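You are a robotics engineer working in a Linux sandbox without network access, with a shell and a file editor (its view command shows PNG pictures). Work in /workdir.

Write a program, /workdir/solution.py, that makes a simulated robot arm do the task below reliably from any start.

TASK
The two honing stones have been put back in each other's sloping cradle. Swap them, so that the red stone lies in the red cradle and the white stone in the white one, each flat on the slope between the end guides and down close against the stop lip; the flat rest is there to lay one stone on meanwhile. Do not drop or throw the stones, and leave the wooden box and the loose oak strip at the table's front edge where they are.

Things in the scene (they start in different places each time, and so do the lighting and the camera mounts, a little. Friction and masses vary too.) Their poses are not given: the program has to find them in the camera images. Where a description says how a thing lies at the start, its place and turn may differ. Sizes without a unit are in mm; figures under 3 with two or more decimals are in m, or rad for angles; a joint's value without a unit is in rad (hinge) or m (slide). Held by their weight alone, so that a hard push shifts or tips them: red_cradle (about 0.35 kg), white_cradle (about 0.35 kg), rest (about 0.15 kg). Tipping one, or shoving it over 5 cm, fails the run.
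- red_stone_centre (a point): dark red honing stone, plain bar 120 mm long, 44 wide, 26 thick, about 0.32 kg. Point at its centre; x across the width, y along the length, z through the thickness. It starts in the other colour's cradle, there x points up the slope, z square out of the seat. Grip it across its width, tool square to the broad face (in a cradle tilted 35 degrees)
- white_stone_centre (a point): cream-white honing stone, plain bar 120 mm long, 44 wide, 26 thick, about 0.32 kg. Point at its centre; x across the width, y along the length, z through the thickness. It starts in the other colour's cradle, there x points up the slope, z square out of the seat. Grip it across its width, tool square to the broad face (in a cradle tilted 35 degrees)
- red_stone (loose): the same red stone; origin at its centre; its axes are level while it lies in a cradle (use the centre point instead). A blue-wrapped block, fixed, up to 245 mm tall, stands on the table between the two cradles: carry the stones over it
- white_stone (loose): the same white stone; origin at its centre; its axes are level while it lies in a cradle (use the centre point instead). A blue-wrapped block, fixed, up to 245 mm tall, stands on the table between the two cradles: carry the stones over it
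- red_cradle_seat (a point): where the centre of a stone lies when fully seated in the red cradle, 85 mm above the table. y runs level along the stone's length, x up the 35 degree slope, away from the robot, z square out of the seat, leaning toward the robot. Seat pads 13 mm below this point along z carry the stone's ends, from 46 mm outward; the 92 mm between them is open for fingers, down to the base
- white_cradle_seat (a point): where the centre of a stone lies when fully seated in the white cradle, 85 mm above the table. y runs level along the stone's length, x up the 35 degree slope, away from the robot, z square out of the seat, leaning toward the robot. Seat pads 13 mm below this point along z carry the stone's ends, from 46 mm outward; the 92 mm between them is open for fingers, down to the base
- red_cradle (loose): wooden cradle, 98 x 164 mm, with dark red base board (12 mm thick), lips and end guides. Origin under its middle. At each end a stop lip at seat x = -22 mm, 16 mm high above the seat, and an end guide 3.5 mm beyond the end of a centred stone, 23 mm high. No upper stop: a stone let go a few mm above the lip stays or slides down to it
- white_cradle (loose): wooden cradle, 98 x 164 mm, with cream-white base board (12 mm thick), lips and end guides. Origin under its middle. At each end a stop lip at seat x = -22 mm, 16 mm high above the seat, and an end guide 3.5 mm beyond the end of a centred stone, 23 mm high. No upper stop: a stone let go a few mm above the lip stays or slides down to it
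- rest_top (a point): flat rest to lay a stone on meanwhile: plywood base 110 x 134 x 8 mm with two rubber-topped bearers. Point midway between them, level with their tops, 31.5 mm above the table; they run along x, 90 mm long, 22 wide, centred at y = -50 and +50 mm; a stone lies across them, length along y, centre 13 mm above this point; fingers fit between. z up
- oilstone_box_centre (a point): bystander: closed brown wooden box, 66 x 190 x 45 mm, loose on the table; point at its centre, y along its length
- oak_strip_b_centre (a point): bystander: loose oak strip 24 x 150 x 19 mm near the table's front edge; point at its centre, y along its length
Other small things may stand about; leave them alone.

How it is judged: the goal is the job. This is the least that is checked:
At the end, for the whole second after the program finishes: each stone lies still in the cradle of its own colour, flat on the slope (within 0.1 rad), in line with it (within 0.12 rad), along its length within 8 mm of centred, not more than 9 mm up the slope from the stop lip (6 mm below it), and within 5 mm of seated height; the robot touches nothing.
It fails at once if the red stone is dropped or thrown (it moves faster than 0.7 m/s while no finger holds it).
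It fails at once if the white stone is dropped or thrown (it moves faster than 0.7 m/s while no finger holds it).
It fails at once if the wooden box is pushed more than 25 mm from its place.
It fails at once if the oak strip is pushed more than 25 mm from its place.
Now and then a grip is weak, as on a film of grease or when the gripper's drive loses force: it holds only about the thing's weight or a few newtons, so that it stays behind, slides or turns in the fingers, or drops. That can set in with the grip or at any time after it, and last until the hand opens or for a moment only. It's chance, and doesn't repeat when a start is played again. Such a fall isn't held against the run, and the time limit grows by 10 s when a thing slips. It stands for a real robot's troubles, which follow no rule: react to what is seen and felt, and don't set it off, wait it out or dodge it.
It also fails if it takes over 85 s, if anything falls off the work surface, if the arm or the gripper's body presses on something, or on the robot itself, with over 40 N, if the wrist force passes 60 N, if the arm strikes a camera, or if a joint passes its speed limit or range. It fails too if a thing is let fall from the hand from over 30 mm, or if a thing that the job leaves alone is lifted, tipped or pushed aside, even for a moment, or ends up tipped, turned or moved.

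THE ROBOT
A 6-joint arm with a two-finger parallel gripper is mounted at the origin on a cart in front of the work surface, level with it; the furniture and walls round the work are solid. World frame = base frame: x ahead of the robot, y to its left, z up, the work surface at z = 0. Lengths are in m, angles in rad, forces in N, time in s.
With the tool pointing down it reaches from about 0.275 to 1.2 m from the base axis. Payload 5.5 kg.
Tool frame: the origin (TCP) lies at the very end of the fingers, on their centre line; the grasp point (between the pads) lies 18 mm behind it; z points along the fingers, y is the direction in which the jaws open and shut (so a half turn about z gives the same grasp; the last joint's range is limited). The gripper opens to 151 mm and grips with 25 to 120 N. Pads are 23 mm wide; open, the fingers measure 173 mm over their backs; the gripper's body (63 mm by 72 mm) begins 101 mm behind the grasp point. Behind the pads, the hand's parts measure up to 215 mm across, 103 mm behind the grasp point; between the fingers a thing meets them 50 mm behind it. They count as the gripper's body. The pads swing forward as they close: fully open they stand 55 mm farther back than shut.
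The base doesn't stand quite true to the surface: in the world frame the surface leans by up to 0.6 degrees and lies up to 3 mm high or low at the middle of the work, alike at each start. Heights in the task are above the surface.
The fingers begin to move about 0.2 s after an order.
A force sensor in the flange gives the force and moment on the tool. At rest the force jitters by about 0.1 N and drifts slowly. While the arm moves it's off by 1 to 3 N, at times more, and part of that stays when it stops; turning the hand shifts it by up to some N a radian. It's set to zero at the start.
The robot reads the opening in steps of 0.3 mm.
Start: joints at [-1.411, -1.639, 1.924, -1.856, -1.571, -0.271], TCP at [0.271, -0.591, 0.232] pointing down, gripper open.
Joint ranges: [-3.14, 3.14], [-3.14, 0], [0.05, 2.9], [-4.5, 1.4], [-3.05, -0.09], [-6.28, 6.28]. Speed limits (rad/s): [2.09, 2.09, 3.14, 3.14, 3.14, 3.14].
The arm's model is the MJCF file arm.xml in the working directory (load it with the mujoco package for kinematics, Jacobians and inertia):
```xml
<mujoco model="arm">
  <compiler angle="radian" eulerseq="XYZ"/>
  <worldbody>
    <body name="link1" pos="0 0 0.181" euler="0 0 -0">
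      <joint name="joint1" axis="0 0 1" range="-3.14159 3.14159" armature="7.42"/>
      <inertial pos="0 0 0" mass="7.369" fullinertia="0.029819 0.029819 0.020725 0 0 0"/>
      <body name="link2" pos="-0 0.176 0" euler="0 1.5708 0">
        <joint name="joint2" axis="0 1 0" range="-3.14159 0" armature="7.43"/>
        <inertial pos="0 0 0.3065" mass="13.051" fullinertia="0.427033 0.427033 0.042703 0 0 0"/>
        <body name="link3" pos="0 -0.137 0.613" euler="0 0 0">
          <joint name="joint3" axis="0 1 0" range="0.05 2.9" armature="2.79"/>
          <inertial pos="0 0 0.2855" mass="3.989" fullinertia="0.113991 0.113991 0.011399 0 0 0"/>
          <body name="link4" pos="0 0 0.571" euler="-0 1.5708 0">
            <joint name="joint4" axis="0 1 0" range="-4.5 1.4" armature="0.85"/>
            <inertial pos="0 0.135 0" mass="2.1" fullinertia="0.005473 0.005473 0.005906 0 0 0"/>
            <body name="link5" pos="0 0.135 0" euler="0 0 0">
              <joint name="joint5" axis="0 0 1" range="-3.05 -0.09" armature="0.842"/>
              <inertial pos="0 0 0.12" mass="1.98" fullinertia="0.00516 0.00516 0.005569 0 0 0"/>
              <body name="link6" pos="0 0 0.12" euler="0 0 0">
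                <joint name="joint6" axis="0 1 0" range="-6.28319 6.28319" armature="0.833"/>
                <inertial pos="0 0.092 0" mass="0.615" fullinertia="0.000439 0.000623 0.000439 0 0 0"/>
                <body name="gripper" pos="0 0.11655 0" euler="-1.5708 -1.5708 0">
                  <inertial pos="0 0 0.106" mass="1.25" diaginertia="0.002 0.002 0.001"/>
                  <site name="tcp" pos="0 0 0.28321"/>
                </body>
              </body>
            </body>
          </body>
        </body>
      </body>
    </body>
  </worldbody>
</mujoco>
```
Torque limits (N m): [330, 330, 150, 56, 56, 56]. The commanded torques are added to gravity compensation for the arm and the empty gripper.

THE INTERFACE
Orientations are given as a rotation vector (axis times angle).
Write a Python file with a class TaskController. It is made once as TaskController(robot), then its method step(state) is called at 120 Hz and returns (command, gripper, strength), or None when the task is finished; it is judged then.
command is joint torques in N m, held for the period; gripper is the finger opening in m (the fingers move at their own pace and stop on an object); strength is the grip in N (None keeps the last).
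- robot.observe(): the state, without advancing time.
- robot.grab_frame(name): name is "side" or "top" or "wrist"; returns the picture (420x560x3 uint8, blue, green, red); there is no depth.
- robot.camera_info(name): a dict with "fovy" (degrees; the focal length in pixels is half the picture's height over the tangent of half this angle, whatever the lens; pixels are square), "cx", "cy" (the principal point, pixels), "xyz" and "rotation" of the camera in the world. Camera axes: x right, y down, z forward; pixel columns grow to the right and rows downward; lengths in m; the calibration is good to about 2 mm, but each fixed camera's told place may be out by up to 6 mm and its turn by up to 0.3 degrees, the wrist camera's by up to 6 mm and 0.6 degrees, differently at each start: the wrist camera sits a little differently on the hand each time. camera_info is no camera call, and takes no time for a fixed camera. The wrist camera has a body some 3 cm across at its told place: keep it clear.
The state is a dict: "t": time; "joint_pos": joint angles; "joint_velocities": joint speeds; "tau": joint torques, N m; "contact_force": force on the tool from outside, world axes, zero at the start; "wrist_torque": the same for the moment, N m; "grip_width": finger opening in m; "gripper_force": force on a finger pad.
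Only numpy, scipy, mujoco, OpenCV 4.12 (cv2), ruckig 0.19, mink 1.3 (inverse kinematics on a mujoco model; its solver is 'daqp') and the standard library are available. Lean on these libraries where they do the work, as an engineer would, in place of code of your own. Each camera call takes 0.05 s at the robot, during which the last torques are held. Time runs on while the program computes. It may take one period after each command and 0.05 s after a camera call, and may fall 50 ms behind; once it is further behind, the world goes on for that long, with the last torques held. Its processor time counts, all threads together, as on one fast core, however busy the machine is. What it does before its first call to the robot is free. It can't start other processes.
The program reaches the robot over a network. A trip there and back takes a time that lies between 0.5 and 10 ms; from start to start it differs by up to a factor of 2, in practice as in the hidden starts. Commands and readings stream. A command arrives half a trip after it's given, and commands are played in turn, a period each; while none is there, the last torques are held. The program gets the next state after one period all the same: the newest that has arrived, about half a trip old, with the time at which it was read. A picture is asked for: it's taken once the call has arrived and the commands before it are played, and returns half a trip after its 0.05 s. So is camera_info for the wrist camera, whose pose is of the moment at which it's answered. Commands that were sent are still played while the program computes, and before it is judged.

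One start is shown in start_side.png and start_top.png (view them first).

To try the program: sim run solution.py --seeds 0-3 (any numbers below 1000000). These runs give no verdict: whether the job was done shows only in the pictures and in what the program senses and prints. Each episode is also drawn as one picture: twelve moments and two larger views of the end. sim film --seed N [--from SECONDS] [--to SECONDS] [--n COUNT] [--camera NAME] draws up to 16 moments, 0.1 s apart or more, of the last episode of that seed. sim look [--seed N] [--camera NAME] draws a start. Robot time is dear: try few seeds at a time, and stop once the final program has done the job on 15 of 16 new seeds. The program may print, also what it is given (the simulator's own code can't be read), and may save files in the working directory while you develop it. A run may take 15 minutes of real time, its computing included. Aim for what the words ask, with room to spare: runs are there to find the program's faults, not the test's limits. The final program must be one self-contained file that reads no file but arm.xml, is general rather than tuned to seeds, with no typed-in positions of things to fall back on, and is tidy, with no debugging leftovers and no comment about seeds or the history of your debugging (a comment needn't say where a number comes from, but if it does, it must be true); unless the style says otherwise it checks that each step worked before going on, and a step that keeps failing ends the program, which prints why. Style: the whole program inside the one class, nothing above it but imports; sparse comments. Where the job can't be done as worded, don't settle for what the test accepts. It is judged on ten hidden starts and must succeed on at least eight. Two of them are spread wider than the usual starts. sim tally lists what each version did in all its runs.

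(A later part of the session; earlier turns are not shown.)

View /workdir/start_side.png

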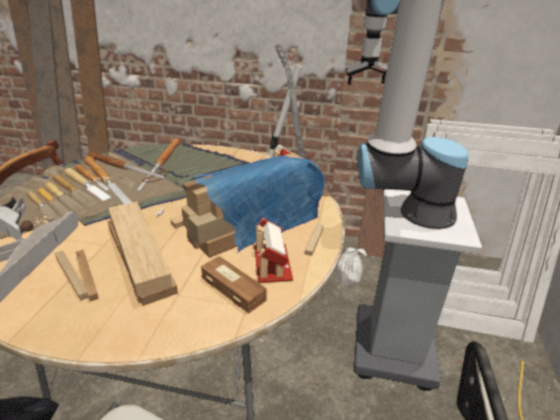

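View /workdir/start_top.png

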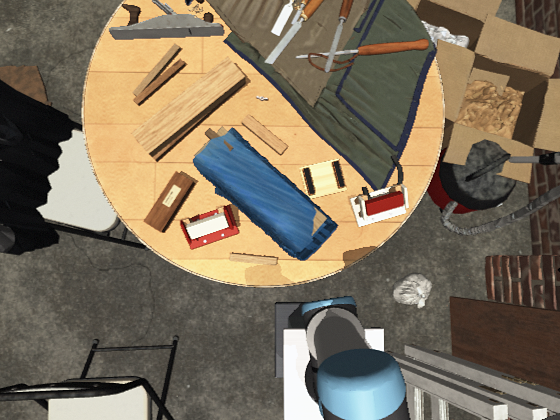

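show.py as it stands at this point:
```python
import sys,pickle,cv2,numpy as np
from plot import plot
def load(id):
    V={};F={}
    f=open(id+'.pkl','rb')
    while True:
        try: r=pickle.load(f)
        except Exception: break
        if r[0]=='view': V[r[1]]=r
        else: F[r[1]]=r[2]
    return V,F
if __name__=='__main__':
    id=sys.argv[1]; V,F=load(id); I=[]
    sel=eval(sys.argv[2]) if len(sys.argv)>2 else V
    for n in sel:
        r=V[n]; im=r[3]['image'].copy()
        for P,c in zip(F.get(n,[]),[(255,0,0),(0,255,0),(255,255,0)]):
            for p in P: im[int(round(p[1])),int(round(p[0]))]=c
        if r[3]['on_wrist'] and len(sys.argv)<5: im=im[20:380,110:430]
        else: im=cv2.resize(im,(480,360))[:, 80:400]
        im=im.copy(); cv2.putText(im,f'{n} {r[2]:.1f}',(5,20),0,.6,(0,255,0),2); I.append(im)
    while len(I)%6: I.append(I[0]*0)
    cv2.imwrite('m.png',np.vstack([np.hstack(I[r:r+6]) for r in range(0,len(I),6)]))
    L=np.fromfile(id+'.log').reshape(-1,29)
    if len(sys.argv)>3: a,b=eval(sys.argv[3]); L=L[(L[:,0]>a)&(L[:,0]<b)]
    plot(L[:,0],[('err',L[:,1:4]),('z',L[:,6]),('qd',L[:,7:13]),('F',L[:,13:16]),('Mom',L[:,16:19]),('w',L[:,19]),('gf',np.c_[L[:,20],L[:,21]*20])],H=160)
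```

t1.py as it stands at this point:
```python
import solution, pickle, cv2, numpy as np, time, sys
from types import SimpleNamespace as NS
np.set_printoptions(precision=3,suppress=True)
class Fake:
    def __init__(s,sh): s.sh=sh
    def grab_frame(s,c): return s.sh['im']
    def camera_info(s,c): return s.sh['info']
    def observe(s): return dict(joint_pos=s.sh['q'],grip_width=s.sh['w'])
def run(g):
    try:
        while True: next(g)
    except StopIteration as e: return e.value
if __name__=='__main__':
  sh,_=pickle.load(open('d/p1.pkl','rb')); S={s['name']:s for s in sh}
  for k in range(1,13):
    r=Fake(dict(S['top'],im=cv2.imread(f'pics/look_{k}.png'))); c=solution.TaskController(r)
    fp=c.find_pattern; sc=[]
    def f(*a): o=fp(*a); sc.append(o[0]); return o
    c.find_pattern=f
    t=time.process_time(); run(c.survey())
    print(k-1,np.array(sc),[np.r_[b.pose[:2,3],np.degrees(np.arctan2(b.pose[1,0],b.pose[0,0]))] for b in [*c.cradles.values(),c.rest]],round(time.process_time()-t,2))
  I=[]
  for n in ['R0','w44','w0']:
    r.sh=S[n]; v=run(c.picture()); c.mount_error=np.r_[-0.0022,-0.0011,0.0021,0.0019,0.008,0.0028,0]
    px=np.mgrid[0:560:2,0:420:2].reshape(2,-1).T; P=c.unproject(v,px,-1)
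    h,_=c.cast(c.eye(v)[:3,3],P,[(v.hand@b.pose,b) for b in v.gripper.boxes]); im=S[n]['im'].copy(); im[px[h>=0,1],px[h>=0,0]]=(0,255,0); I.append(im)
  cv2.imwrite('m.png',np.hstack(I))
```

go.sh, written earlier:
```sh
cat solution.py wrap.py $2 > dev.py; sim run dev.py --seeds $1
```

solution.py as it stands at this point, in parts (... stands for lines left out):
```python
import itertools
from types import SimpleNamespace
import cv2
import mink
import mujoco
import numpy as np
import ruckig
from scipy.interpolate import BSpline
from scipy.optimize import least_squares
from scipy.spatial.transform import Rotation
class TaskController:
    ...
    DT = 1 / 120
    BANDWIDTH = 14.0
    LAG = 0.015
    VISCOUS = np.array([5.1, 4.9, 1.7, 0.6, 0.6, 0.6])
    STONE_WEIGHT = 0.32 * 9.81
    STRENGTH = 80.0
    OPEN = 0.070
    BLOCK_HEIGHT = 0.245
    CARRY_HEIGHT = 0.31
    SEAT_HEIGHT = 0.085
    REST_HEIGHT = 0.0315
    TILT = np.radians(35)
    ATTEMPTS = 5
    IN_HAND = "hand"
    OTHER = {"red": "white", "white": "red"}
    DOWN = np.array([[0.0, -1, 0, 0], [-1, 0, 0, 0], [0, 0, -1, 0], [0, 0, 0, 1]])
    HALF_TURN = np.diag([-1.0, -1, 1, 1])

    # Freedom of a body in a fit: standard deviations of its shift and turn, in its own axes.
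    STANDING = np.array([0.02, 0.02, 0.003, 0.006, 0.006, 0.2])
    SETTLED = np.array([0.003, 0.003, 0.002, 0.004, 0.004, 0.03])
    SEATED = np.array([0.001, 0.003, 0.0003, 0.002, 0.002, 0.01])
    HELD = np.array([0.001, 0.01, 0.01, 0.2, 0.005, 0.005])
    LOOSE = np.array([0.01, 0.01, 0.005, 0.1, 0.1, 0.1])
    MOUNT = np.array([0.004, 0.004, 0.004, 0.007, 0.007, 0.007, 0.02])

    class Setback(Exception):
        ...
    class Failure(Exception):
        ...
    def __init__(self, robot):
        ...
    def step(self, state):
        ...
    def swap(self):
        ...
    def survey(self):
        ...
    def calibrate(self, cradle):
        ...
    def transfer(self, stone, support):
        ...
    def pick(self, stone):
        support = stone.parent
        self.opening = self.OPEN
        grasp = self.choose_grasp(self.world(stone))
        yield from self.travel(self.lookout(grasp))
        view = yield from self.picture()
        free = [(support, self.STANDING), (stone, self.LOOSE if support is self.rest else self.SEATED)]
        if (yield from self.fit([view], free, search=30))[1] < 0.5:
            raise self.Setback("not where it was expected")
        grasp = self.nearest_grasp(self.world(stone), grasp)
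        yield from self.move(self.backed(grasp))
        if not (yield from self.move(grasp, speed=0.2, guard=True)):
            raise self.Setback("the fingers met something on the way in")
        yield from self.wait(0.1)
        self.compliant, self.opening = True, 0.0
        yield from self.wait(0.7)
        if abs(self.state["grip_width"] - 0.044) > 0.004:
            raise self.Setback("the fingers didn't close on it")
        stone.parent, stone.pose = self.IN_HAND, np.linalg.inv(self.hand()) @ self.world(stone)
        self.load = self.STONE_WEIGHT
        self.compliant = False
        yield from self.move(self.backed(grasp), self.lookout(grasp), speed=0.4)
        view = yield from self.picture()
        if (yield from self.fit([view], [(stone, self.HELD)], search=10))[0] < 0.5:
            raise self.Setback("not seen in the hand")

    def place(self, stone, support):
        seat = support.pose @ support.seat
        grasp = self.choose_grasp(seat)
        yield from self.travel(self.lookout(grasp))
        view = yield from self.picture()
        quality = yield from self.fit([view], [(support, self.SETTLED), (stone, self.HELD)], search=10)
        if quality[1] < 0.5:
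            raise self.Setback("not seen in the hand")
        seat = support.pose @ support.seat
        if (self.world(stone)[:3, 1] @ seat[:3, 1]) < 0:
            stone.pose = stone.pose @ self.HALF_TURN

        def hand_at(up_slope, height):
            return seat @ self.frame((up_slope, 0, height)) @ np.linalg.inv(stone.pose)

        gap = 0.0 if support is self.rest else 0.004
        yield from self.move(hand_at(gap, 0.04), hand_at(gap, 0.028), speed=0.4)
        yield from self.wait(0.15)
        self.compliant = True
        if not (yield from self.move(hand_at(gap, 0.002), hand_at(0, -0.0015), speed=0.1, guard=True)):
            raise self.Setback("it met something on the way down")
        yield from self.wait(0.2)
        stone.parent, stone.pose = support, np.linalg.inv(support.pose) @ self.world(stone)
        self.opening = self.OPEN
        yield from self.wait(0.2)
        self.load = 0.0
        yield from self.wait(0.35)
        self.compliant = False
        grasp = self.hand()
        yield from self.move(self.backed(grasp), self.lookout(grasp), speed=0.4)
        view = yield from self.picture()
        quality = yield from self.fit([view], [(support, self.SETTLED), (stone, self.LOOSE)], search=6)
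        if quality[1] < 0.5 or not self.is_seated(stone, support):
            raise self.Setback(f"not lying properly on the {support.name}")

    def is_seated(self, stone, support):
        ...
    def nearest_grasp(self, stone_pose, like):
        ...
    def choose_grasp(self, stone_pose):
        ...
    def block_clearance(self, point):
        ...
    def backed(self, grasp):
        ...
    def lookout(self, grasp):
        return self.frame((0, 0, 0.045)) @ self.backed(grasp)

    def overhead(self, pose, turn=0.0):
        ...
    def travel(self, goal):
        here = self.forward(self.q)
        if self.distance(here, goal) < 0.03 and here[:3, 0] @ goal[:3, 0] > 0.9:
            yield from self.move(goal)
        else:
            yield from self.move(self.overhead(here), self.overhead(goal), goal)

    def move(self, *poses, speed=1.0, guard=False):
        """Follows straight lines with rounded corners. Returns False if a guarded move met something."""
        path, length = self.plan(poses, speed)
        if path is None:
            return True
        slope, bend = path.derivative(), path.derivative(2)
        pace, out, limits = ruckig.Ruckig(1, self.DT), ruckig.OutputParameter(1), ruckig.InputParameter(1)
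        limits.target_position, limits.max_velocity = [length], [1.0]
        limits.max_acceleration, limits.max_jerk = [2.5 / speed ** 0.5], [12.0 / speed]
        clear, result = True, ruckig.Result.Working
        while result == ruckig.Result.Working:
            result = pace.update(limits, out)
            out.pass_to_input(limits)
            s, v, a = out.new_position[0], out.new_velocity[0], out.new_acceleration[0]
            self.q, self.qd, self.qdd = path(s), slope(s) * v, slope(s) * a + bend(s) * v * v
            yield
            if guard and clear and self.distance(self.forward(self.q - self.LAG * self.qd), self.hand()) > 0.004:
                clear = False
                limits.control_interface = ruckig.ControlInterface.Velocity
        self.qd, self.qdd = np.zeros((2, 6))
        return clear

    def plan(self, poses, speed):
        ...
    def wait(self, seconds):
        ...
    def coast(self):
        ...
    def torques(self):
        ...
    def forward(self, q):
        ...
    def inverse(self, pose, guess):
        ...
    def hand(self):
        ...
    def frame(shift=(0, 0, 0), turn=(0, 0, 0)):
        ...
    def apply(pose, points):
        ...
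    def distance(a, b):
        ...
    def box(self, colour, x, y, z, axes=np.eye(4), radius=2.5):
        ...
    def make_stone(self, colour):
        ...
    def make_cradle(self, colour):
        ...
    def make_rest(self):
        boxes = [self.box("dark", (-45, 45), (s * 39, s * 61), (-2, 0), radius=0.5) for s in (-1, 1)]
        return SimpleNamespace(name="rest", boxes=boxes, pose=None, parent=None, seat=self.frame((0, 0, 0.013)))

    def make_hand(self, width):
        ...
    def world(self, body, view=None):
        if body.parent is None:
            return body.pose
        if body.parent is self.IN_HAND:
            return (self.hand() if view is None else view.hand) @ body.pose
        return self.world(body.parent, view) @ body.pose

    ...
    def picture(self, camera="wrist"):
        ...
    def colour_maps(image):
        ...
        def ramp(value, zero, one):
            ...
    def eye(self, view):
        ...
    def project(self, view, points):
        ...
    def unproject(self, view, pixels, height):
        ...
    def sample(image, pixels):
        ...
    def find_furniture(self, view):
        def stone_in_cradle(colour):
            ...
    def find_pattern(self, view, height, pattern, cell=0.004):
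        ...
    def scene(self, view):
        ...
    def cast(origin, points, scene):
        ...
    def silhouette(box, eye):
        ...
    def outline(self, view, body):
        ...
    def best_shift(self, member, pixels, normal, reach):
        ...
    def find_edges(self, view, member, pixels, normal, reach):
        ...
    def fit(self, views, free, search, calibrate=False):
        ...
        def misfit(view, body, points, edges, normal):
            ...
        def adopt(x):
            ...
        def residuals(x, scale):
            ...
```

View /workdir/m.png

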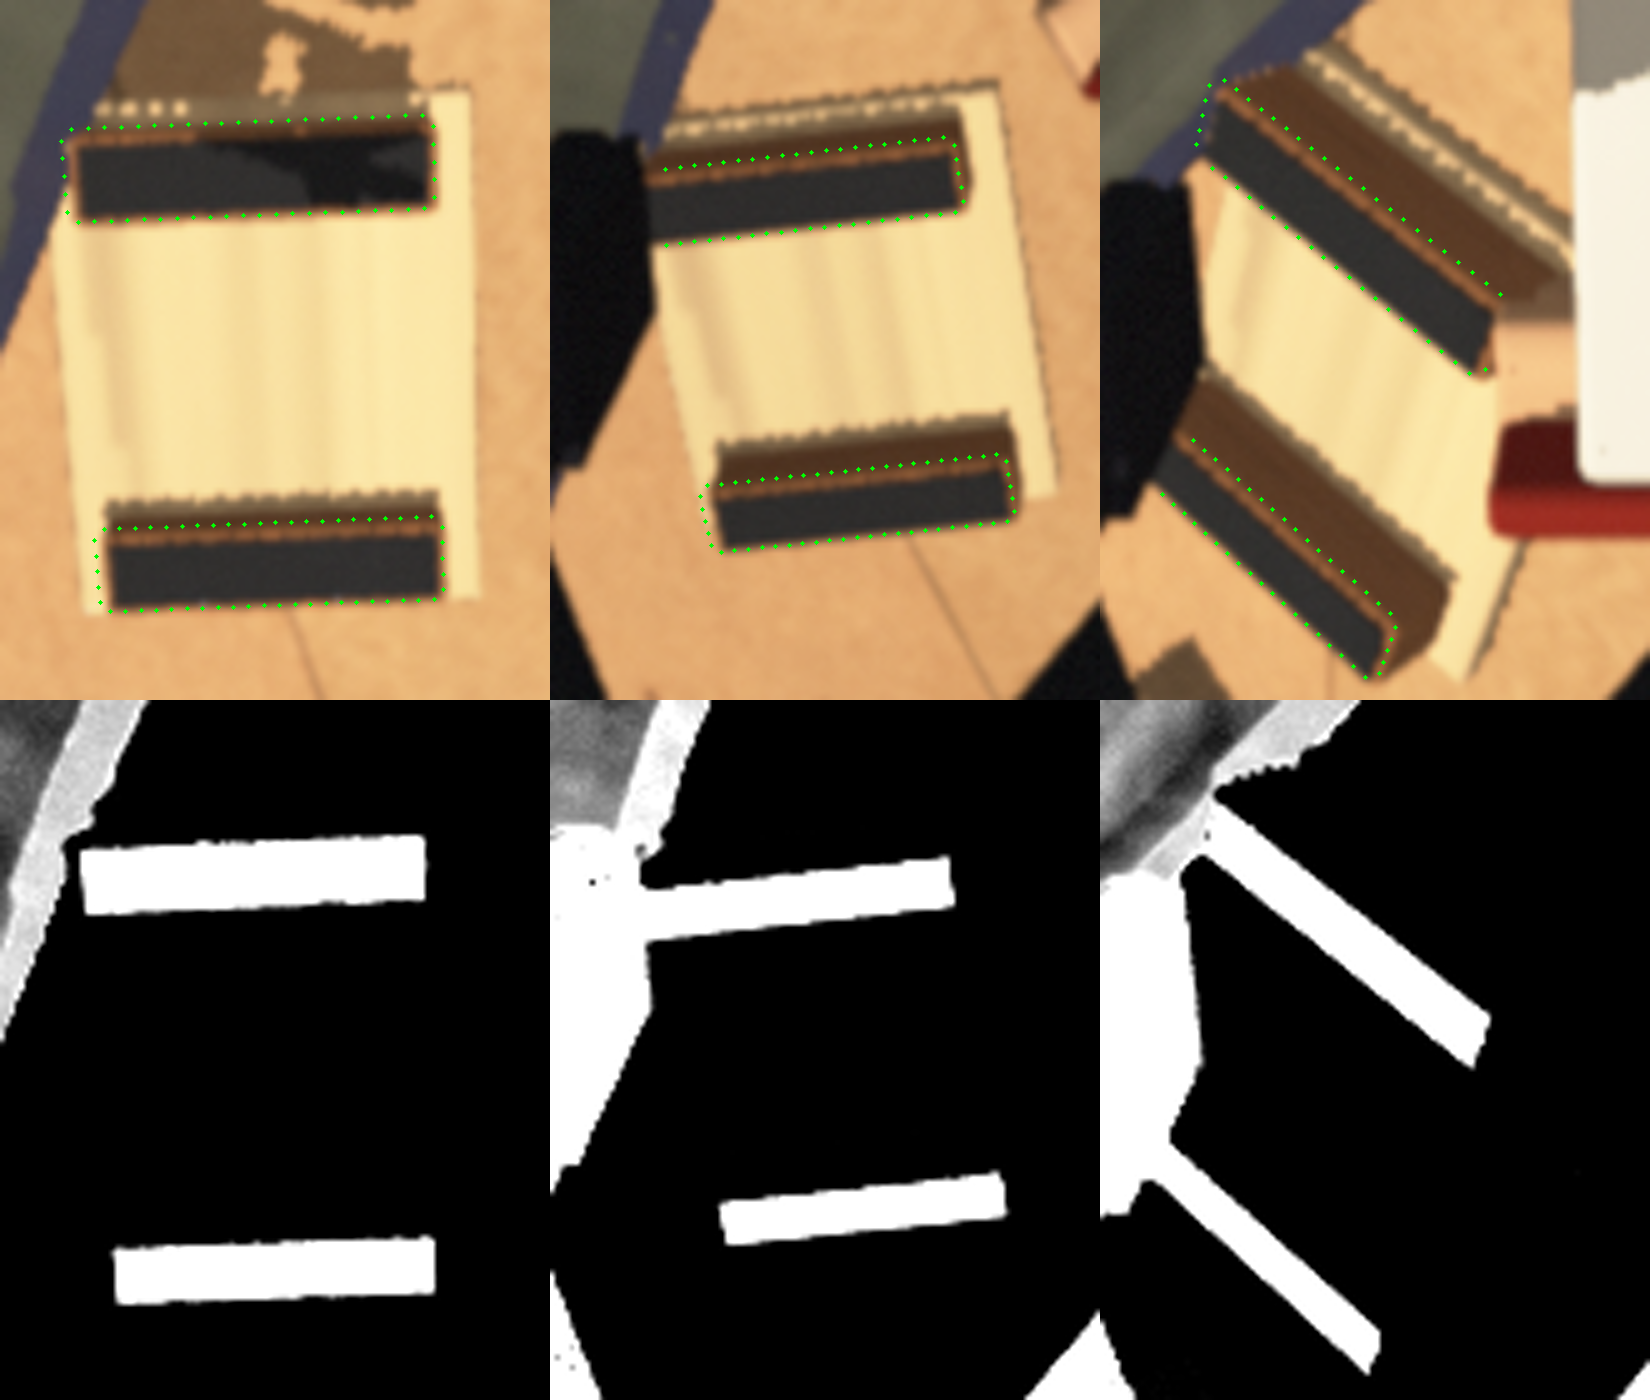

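```bash
cd /workdir; sed -i 's/(-45, 45), (s \* 39, s \* 61), (-2, 0), radius=0.5/(-43, 43), (s * 41, s * 59), (-1.5, 0), radius=0.3/; s/return self.frame((0, 0, 0.045)) @ self.backed(grasp)/return self.frame((0, 0, 0.018)) @ grasp @ self.frame((0, 0, -0.06))/' solution.py
cat > rep.py <<'E'
from show import load
from t1 import *
def setup(id):
    V,F=load(id); c=solution.TaskController(None)
    def view(n):
        v=NS(**V[n][3]); v.image=v.image.astype(np.float32); v.maps=c.colour_maps(v.image); return v
    c.state=dict(t=0,joint_pos=np.zeros(6))
    k=iter(range(5))
    def pic(camera='wrist'):
        return view(next(k)); yield
    def trav(*a,**k): return; yield
    c.picture=pic; c.travel=trav; v=view(1); c.camera_on_hand=np.linalg.inv(v.hand)@v.pose
    run(c.survey()); near,far=sorted(c.cradles.values(), key=lambda b: c.distance(b.pose, c.rest.pose))
    run(c.calibrate(near)); return c,view,near,far
if __name__=='__main__':
    c,view,near,far=setup(sys.argv[1]); print(c.mount_error*1e3,near.pose[:3,3]*1e3,c.rest.pose[:3,3]*1e3)
    print(run(c.fit([view(n) for n in range(1,5)],[(near,c.STANDING),(c.rest,c.STANDING)],4)))
E
python rep.py d/r22027_19858; sh go.sh 0; python show.py $(ls -t d/r*.log | head -1 | sed s/.log//)
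```

View /workdir/m.png

View /workdir/m2.png

```text
seed 0: ran (35.47 s, 1.08 s of it while the program computed)
  peaks (forces smoothed over 0.04 s; joint_speed as a share of its limit): {'wrist_N': 6.78, 'joint_speed': 0.45}
  printed:
    d/r22062_19858
    9.0+0.17 v2 | rest 0.98 [-3.1  3.6  1.9] [ 0.  -0.   2.5]
    9.1+0.17 v3 | red cradle 0.90 [1.5 2.4 3. ] [ 0.2 -0.2  0.4] | white 0.96 [-0.5  0.9  0.1] [-0.  -0.  -0.1]
    9.3+0.28 v4 | red cradle 0.89 [-4.1 -2.9 -2.1] [ 0.2  0.1 -0.2] | white 0.95 [0.1 0.9 0.2] [-0.  0. -0.] | rest 0.98 [-2.3 -4.4 -1.4] [-0.   0.  -0.3]
    mount [-2.6 -4.   0.4  1.5  8.9  4.6 -5.3]
    10.2+0.17 v5 | red cradle 0.95 [ 0.  -0.  -0.3] [0.1 0.  0.1] | white 0.94 [0.3 1.2 0.2] [-0.   0.  -0.1]
    13.8+0.17 v6 | white@hand 0.74 [ 0.1 -1.8  0.4] [ 0.8 -0.   0.3]
    16.6+0.17 v7 | rest 0.97 [-0.  -0.2  0.4] [-0.  -0.  -0.1] | white@hand 1.00 [ 0.1 -0.4 -0.9] [ 0.4 -0.1  0.4]
    20.6+0.17 v8 | rest 0.96 [ 0.5  0.1 -0.4] [-0.  -0.  -0.3] | white 0.93 [-0.3 -0.2 -0.7] [ 1.  1. -0.]
    24.4+0.17 v9 | white cradle 0.79 [-3.2  2.   4.4] [ 0.5  0.3 -1.4] | red 1.00 [ 0.2  1.3 -0. ] [ 0.  0. -0.]
    28.0+0.17 v10 | red@hand 0.98 [ 0.2  0.3 -1.2] [-0.4  0.   0. ]
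    32.0+0.17 v11 | red cradle 0.94 [ 1.8 -0.2 -1. ] [-0.  -0.1 -0. ] | red@hand 0.97 [ 0.  -0.  -0.9] [-0.1  0.1 -0. ]
    34.2 s, red stone: it met something on the way down
    giving up: no recovery yet
seed 0 drawn, picture: /workdir/pics/film_6_0.png
1 run
Traceback (most recent call last):
  File "/workdir/rep.py", line 16, in <module>
    c,view,near,far=setup(sys.argv[1]); print(c.mount_error*1e3,near.pose[:3,3]*1e3,c.rest.pose[:3,3]*1e3)
                    ~~~~~^^^^^^^^^^^^^
  File "/workdir/rep.py", line 14, in setup
    run(c.calibrate(near)); return c,view,near,far
    ~~~^^^^^^^^^^^^^^^^^^^
  File "/workdir/t1.py", line 11, in run
    while True: next(g)
                ~~~~^^^
  File "/workdir/solution.py", line 116, in calibrate
    yield from self.fit(views[1:2], free[2:], search=24)
  File "/workdir/solution.py", line 570, in fit
    points, pixels, normal = self.outline(view, body)
                             ~~~~~~~~~~~~^^^^^^^^^^^^
  File "/workdir/solution.py", line 506, in outline
    scene, origin, pose = self.scene(view), self.eye(view)[:3, 3], self.world(body, view)
                          ~~~~~~~~~~^^^^^^
  File "/workdir/solution.py", line 473, in scene
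    return [(self.world(body, view) @ box.pose, box) for body in bodies if body.pose is not None
             ~~~~~~~~~~^^^^^^^^^^^^
  File "/workdir/solution.py", line 384, in world
    return self.world(body.parent, view) @ body.pose
           ~~~~~~~~~~^^^^^^^^^^^^^^^^^^^
  File "/workdir/solution.py", line 380, in world
    if body.parent is None:
       ^^^^^^^^^^^
AttributeError: 'str' object has no attribute 'parent'
```

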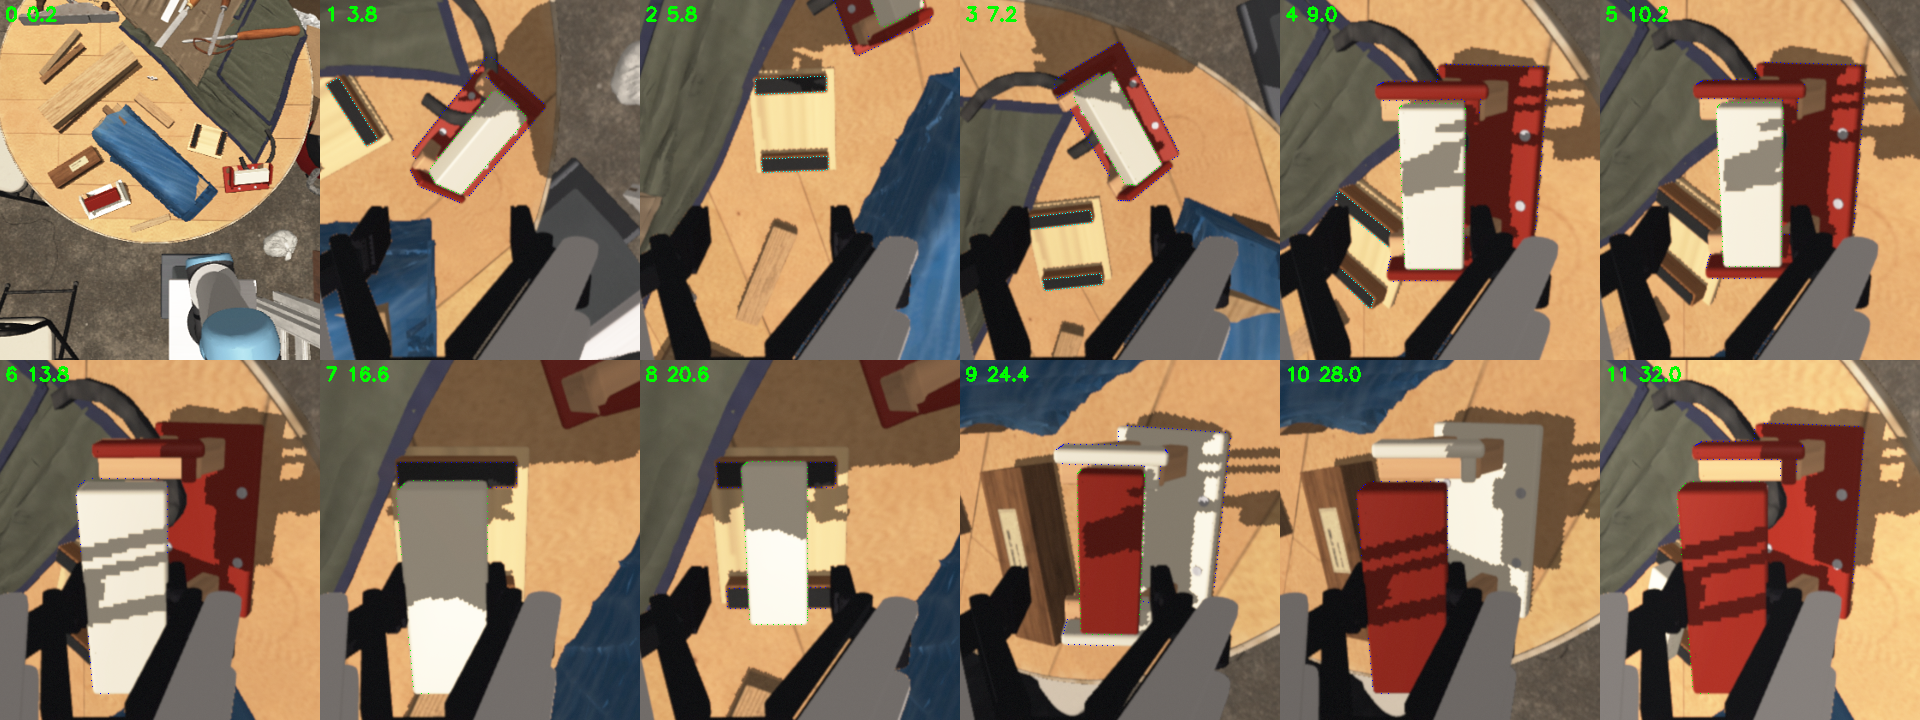

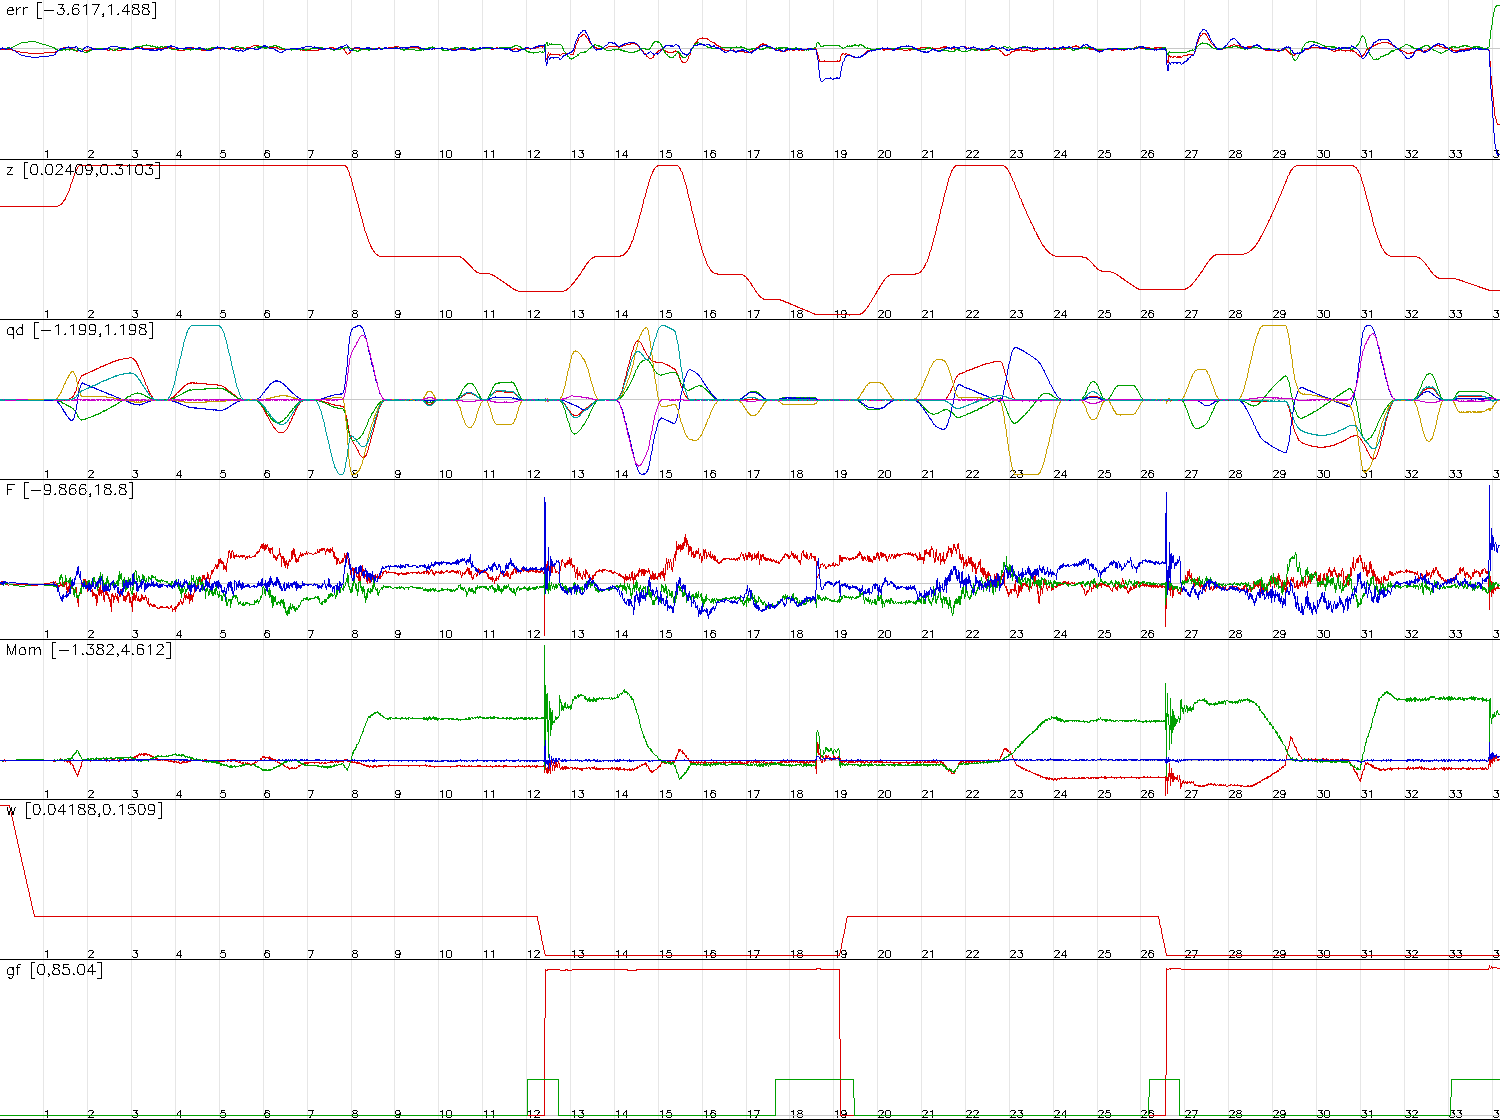

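```bash
cd /workdir; python - <<'E'
s=open('solution.py').read()
s=s.replace("parent is self.IN_HAND","parent == self.IN_HAND")
s=s.replace("SETTLED = np.array([0.003, 0.003, 0.002, 0.004, 0.004, 0.03])","SETTLED = np.array([0.003, 0.003, 0.0001, 0.0005, 0.0005, 0.03])")
a=s.index("        gap = 0.0 if support"); b=s.index("        stone.parent, stone.pose = support,")
s=s[:a]+'''        gap = 0.0 if support is self.rest else 0.004
        yield from self.move(hand_at(gap, 0.04), hand_at(gap, 0.029), speed=0.4)
        yield from self.wait(0.15)
        self.compliant = True
        if (yield from self.move(hand_at(gap, 0.006), speed=0.12, guard=0.002)):
            raise self.Setback("it met something on the way down")
        if not (yield from self.move(hand_at(gap, -0.008), speed=0.04, guard=0.001)):
            raise self.Setback("it didn't touch down")
        height = (np.linalg.inv(seat) @ self.world(stone))[2, 3]
        print('touch', round(height * 1e3, 1))
        yield from self.move(hand_at(-gap / 4, height - 0.0005), speed=0.06)
        yield from self.wait(0.1)
'''+s[b:]
s=s.replace("if not (yield from self.move(grasp, speed=0.2, guard=True)):","if (yield from self.move(grasp, speed=0.2, guard=0.002)):")
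s=s.replace("speed=1.0, guard=False","speed=1.0, guard=np.inf").replace("Returns False if a guarded move met something.","Stops, and returns True, if the hand lags by over guard.")
s=s.replace("if path is None:\n            return True","if path is None:\n            return False").replace("clear, result = True,","blocked, result = False,")
s=s.replace("if guard and clear and self.distance(self.forward(self.q - self.LAG * self.qd), self.hand()) > 0.004:\n                clear = False","if self.distance(self.forward(self.q - self.LAG * self.qd), self.hand()) > guard:\n                blocked = True").replace("return clear","return blocked")
s=s.replace('abs(self.state["grip_width"] - 0.044) > 0.004','abs(self.state["grip_width"] - 0.043) > 0.004')
open('solution.py','w').write(s)
E
sh go.sh 0-5
```

```text
seed 0: ran (53.55 s, 1.12 s of it while the program computed)
  peaks (forces smoothed over 0.04 s; joint_speed as a share of its limit): {'wrist_N': 15.04, 'joint_speed': 0.45}
  printed:
    d/r22131_19858
    9.0+0.17 v2 | rest 0.99 [-3.1  3.7  1.9] [ 0.  -0.   2.5]
    9.1+0.17 v3 | red cradle 0.89 [1.5 2.5 3. ] [ 0.2 -0.2  0.4] | white 0.96 [-0.5  0.9  0.1] [-0.   0.  -0.1]
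    9.3+0.32 v4 | red cradle 0.89 [-4.  -2.9 -2. ] [ 0.2  0.1 -0.2] | white 0.95 [0.1 0.9 0.3] [-0.   0.  -0.1] | rest 0.98 [-2.2 -4.4 -1.3] [-0.   0.  -0.3]
    mount [-2.6 -3.8  0.4  1.8  8.8  4.9 -8.1]
    10.2+0.17 v5 | red cradle 0.95 [-0.   0.  -0.4] [0.1 0.  0. ] | white 0.93 [0.3 1.2 0.2] [-0.   0.  -0.1]
    13.9+0.17 v6 | white@hand 0.74 [ 0.1 -1.7  0.4] [ 0.8 -0.   0.2]
    16.7+0.17 v7 | rest 1.00 [-0.1 -0.1  0. ] [-0.  -0.  -0.1] | white@hand 1.00 [ 0.1 -0.3 -0.9] [ 0.5 -0.1  0.3]
    touch -0.3
    21.2+0.17 v8 | rest 0.96 [ 0.8  0.1 -0. ] [-0.  -0.  -0.4] | white 0.90 [-0.3 -0.  -0.6] [1.  0.9 0.1]
    25.1+0.17 v9 | white cradle 0.80 [-2.7  2.   4.9] [ 0.5  0.2 -1.6] | red 1.00 [-0.4  1.3 -0. ] [0.  0.  0.1]
    28.6+0.17 v10 | red@hand 0.98 [ 0.3  0.4 -1.4] [-0.3  0.   0.1]
    32.6+0.17 v11 | red cradle 0.89 [ 1.6 -0.2 -0. ] [ 0. -0. -0.] | red@hand 0.97 [ 0.1  0.1 -0.9] [-0.   0.1  0. ]
    touch -0.3
    37.3+0.17 v12 | red cradle 0.96 [ 0.7 -0.7 -0. ] [ 0.  -0.   0.1] | red 0.92 [-0.   0.6 -0.2] [0.3 0.4 0.1]
    40.0+0.17 v13 | rest 1.00 [ 0.1  0.  -0.3] [-0. -0.  0.] | white 0.93 [-0.4 -0.  -0.7] [1.4 1.2 0.1]
    43.7+0.17 v14 | white@hand 0.98 [ 0.1 -0.1 -0.1] [-0.5 -0.   0.2]
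    47.5+0.17 v15 | white cradle 0.81 [ 1.6 -0.  -0. ] [ 0. -0.  0.] | white@hand 0.88 [ 0.2 -0.1  0.6] [-0.3 -0.   0.2]
    touch 0.1
    52.1+0.17 v16 | white cradle 0.78 [-0.4  0.3  0. ] [ 0.   0.  -0.8] | white 0.92 [0.4 0.5 0.1] [-0.4 -0.7 -0.1]
    both stones are seated in their own cradles
seed 1: ran (38.22 s, 1.15 s of it while the program computed)
  peaks (forces smoothed over 0.04 s; joint_speed as a share of its limit): {'wrist_N': 8.37, 'joint_speed': 0.48}
  printed:
    d/r22131_19632
    8.5+0.17 v2 | rest 0.00 [0. 0. 0.] [0. 0. 0.]
    8.6+0.17 v3 | white cradle 0.79 [11.9 -8.4 -1.5] [ 0.  -0.3  3.3] | red 0.92 [-1.3  0.7  0.1] [-0.   0.  -0.1]
    8.8+0.34 v4 | white cradle 0.72 [-8.  -1.8  2.5] [ 0.8 -0.1  0. ] | red 0.95 [-1.   1.8  0. ] [-0.  -0.   0.2] | rest 0.66 [ 3.3 -9.1 -0.4] [ 0.   0.2 -0.8]
    mount [ 4.9 -3.  -1.4  2.3  1.9  1.9 -4. ]
    9.9+0.17 v5 | white cradle 0.71 [1.7 0.1 0.8] [ 0.2 -0.3  0.4] | red 0.91 [-2.6  1.7  0. ] [-0.  -0.   0.1]
    13.6+0.17 v6 | red@hand 0.88 [-0.4 -0.1 -0.1] [-0.9  0.1 -0. ]
    16.3+0.17 v7 | rest 0.41 [-1.2 -1.  -0. ] [ 0.   0.  -0.2] | red@hand 0.98 [-0.7 -0.5  1.3] [-0.8  0.1  0. ]
    touch 2.6
    20.7+0.17 v8 | rest 0.56 [0.6 0.6 0. ] [ 0.  -0.  -0.1] | red 0.93 [ 0.4 -0.2  1.4] [-0.3 -0.3 -0.1]
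    24.4+0.17 v9 | red cradle 0.89 [ 0.5 -4.   4.5] [ 0.4  0.  -2.6] | white 0.97 [ 0.2 -0.1 -0.1] [0.  0.  0.2]
    28.0+0.17 v10 | white@hand 0.88 [ 0.8  0.  -4.1] [0. 0. 0.]
    31.9+0.17 v11 | white cradle 0.73 [-3.3 -0.5 -0. ] [0.  0.  0.1] | white@hand 0.78 [ 0.5 -0.5 -2.6] [0.8 0.  0. ]
    touch -4.0
    36.8+0.17 v12 | white cradle 0.65 [ 2.1 -0.8 -0. ] [ 0.  -0.  -0.3] | white 0.89 [-0.5  1.9 -4.2] [ 2.7 -0.5  0.9]
    36.9 s, white stone: not lying properly on the white cradle
    giving up: no recovery yet
seed 2: ran (22.73 s, 1.07 s of it while the program computed)
  peaks (forces smoothed over 0.04 s; joint_speed as a share of its limit): {'wrist_N': 9.19, 'joint_speed': 0.38}
  printed:
    d/r22131_19390
    9.1+0.17 v2 | rest 1.00 [-5.6  2.7 -0.2] [-0. -0. -1.]
    9.3+0.17 v3 | red cradle 0.82 [-3.7  6.6 -1.2] [0.3 0.2 0.1] | white 0.97 [ 0.3 -0.5 -0. ] [0.  0.  0.2]
    9.5+0.28 v4 | red cradle 0.83 [-1.1 -5.4  1.3] [ 0.2 -0.   0.3] | white 0.87 [ 0.1 -0.3  0.1] [0. 0. 0.] | rest 0.99 [ 1.7 -4.8 -0. ] [-0.  -0.   0.4]
    mount [-0.4 -4.7 -3.1 -0.6 -1.4 -4.4 -1.2]
    10.3+0.17 v5 | red cradle 0.81 [-0.1 -0.1 -0. ] [0.1 0.  0.1] | white 0.80 [ 0.4 -0.1  0.1] [ 0.   0.  -0.1]
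    14.0+0.17 v6 | white@hand 0.72 [ 0.3 -0.6 -0.3] [-0.4 -0.   0.1]
    16.8+0.17 v7 | rest 1.00 [ 0.3 -0.1  0. ] [-0.  -0.  -0.1] | white@hand 1.00 [ 0.1 -0.7 -0.7] [ 0.2 -0.   0.2]
    touch 1.5
    21.3+0.17 v8 | rest 0.98 [0.9 0.2 0. ] [ 0.   0.  -0.3] | white 0.96 [-0.5 -0.4 -0.9] [4.9 3.7 1. ]
    21.4 s, white stone: not lying properly on the rest
    giving up: no recovery yet
seed 3: ran (54.66 s, 1.06 s of it while the program computed)
  peaks (forces smoothed over 0.04 s; joint_speed as a share of its limit): {'wrist_N': 11.78, 'joint_speed': 0.4}
  printed:
    d/r22131_19496
    9.1+0.17 v2 | rest 1.00 [1.9 4.8 1.2] [-0.  -0.  -1.9]
    9.3+0.17 v3 | white cradle 0.78 [ 4.3  8.5 -0.2] [-0.1 -0.1 -2.6] | red 0.99 [-0.7 -0.9  0. ] [-0.   0.  -0.1]
    9.4+0.27 v4 | white cradle 0.75 [-3.5 -1.1 -0.7] [ 0.5 -0.1 -0. ] | red 0.96 [-0.2 -0.6  0. ] [-0.  0. -0.] | rest 0.99 [-2.7 -1.7 -1.8] [-0.   0.  -0.2]
    mount [ 1.3 -0.8  1.7  3.   2.7  0.6 15.3]
    10.4+0.17 v5 | white cradle 0.71 [-0.1  0.2  0.3] [0.4 0.1 0. ] | red 1.00 [-0.3 -0.4  0.1] [0.  0.  0.2]
    14.1+0.17 v6 | red@hand 1.00 [-1.  -0.1 -0.9] [-0.5  0.2 -0.1]
    17.0+0.17 v7 | rest 1.00 [-0.3 -0.   0. ] [-0. -0. -0.] | red@hand 0.98 [-1.  -0.3 -1.5] [0.2 0.1 0.1]
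    touch 0.1
    21.5+0.17 v8 | rest 1.00 [0.5 0.3 0. ] [ 0.   0.  -0.3] | red 0.93 [ 0.4  0.2 -0.4] [0.4 0.3 0.2]
    25.4+0.17 v9 | red cradle 0.97 [2.4 6.3 3.3] [ 0.3 -0.3  1.2] | white 0.96 [0.4 1.3 0. ] [ 0.   0.  -0.2]
    29.0+0.17 v10 | white@hand 0.91 [-0.3  0.  -3.4] [-0.   0.1  0.1]
    33.2+0.17 v11 | white cradle 0.67 [-0.8 -0.2 -0. ] [ 0.  -0.  -0.1] | white@hand 0.88 [-0.3  0.1 -3.3] [-0.2  0.1 -0. ]
    touch -3.2
    38.0+0.17 v12 | white cradle 0.70 [ 1. -1. -0.] [0.  0.  0.4] | white 0.56 [ 0.4  0.7 -2.7] [-2.5 -1.1  0.1]
    40.9+0.17 v13 | rest 1.00 [-0.4 -0.2  0.7] [-0.1 -0.  -0.1] | red 0.96 [ 0.7  0.3 -0.9] [0.3 0.2 0.3]
    44.6+0.17 v14 | red@hand 0.95 [-1.  -0.2 -0.8] [0.3 0.  0.1]
    48.5+0.17 v15 | red cradle 0.94 [ 0.9  0.2 -0. ] [ 0.  -0.  -0.1] | red@hand 1.00 [-0.9  0.1 -1.2] [0.2 0.  0.1]
    touch -1.8
    53.2+0.17 v16 | red cradle 0.96 [1.2 0.4 0. ] [ 0.  -0.  -0.3] | red 0.87 [ 0.2  0.2 -2.3] [ 1.3 -0.3  0. ]
    both stones are seated in their own cradles
seed 4: ran (38.86 s, 1.09 s of it while the program computed)
  peaks (forces smoothed over 0.04 s; joint_speed as a share of its limit): {'wrist_N': 8.03, 'joint_speed': 0.51}
  printed:
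    d/r22152_19463
    8.8+0.17 v2 | rest 0.30 [11.5  0.4 -0.6] [0.  0.  2.7]
    9.0+0.17 v3 | white cradle 0.93 [ 9.9 -2.6 -5.8] [ 0.1 -0.2  0.6] | red 0.90 [-1.2 -0.7  0.1] [0. 0. 0.]
    9.1+0.32 v4 | white cradle 0.79 [-3.6 -0.9  5.1] [ 0.6 -0.1 -0.1] | red 0.97 [ 0.1 -0.   0.3] [-0. -0.  0.] | rest 0.76 [-0.7 -0.7 -0.3] [ 0.   0.  -0.6]
    mount [ 2.8  1.1 -3.6  1.8 -2.3  3.8 -9. ]
    10.1+0.17 v5 | white cradle 0.69 [ 0.3  0.1 -0.7] [0.2 0.1 0.1] | red 0.92 [0.4 0.9 0.3] [-0.  -0.   0.1]
    13.8+0.17 v6 | red@hand 0.95 [-1.5 -1.2 -0.6] [-0.3  0.2 -0. ]
    16.5+0.17 v7 | rest 0.48 [-1.7 -0.5 -0. ] [ 0.  -0.   0.1] | red@hand 0.98 [-1.6 -1.4 -0.4] [0.3 0.2 0. ]
    touch 0.3
    21.0+0.17 v8 | rest 0.43 [ 0.5  0.1 -0. ] [-0.   0.  -0.3] | red 0.94 [ 0.7  0.3 -0.1] [-1.  -0.5  0.1]
    24.9+0.17 v9 | red cradle 0.86 [4.1 1.7 1.8] [ 0.2 -0.1 -1.3] | white 0.91 [ 0.2  1.2 -0. ] [ 0.   0.  -0.1]
    28.6+0.17 v10 | white@hand 0.90 [-0.3 -0.1 -3.9] [-0.1  0.1  0. ]
    32.6+0.17 v11 | white cradle 0.73 [ 0.1 -0.4 -0. ] [ 0.  -0.  -0.5] | white@hand 0.94 [-0.4 -0.  -4. ] [-0.   0.1 -0. ]
    touch -3.6
    37.4+0.17 v12 | white cradle 0.67 [-0.2 -0.8 -0. ] [0.  0.  0.7] | white 0.84 [ 1.   0.6 -4. ] [-1.1 -0.4  0.1]
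    37.6 s, white stone: not lying properly on the white cradle
    giving up: no recovery yet
seed 5: ran (38.3 s, 1.1 s of it while the program computed)
  peaks (forces smoothed over 0.04 s; joint_speed as a share of its limit): {'wrist_N': 8.34, 'joint_speed': 0.39}
  printed:
    d/r22174_19876
    8.8+0.17 v2 | rest 0.99 [ 2.7 -5.   0. ] [-0. -0. -1.]
    8.9+0.17 v3 | white cradle 0.68 [ 1.  -2.5 -3.6] [ 0.5 -0.2  0.5] | red 1.00 [-0.9  1.4  0. ] [0.  0.  0.1]
    9.1+0.32 v4 | white cradle 0.65 [2.  2.  3.4] [0.5 0.  0.5] | red 0.97 [-0.4  1.4  0.1] [-0.  0. -0.] | rest 0.99 [ 1.2  3.6 -0.8] [-0.   0.1 -0.1]
    mount [-0.9  3.4 -1.5 -0.6  0.9 -4.1  0.3]
    10.0+0.17 v5 | white cradle 0.72 [ 0.  -0.2  0. ] [0.3 0.1 0.2] | red 0.99 [-0.5  1.3  0. ] [-0.   0.   0.2]
    13.6+0.17 v6 | red@hand 1.00 [-0.1  0.1 -1.6] [-1.   0.1  0.1]
    16.5+0.17 v7 | rest 1.00 [-0.  0.  0.] [-0.  -0.   0.2] | red@hand 0.95 [-0.1 -0.2 -1.5] [-0.6  0.1  0. ]
    touch 4.9
    20.6+0.17 v8 | rest 1.00 [ 0.4 -0.1  0. ] [ 0.  -0.  -0.4] | red 0.93 [ 0.2  0.5 -0. ] [-0.4 -0.7  0.1]
    24.3+0.17 v9 | red cradle 0.93 [-0.7  1.3  2.8] [ 0.2 -0.2  0.3] | white 0.96 [ 0.2  1.9 -0. ] [ 0.   0.  -0.2]
    27.9+0.17 v10 | white@hand 0.93 [ 0.8 -0.  -3.3] [0.4 0.  0.1]
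    32.0+0.17 v11 | white cradle 0.68 [ 0.8 -0.  -0. ] [ 0.   0.  -0.1] | white@hand 0.69 [ 0.6  0.1 -2.5] [ 0.  -0.   0.1]
    touch -3.9
    36.8+0.17 v12 | white cradle 0.75 [ 0.7 -0.6 -0. ] [0.  0.  0.9] | white 0.59 [-0.   1.9 -5.1] [2.2 2.3 0.7]
    37.0 s, white stone: not lying properly on the white cradle
    giving up: no recovery yet
seed 0 drawn, picture: /workdir/pics/film_12_0.png
seed 1 drawn, picture: /workdir/pics/film_12_1.png
seed 2 drawn, picture: /workdir/pics/film_12_2.png
seed 3 drawn, picture: /workdir/pics/film_12_3.png
seed 4 drawn, picture: /workdir/pics/film_12_4.png
seed 5 drawn, picture: /workdir/pics/film_12_5.png
6 run
```

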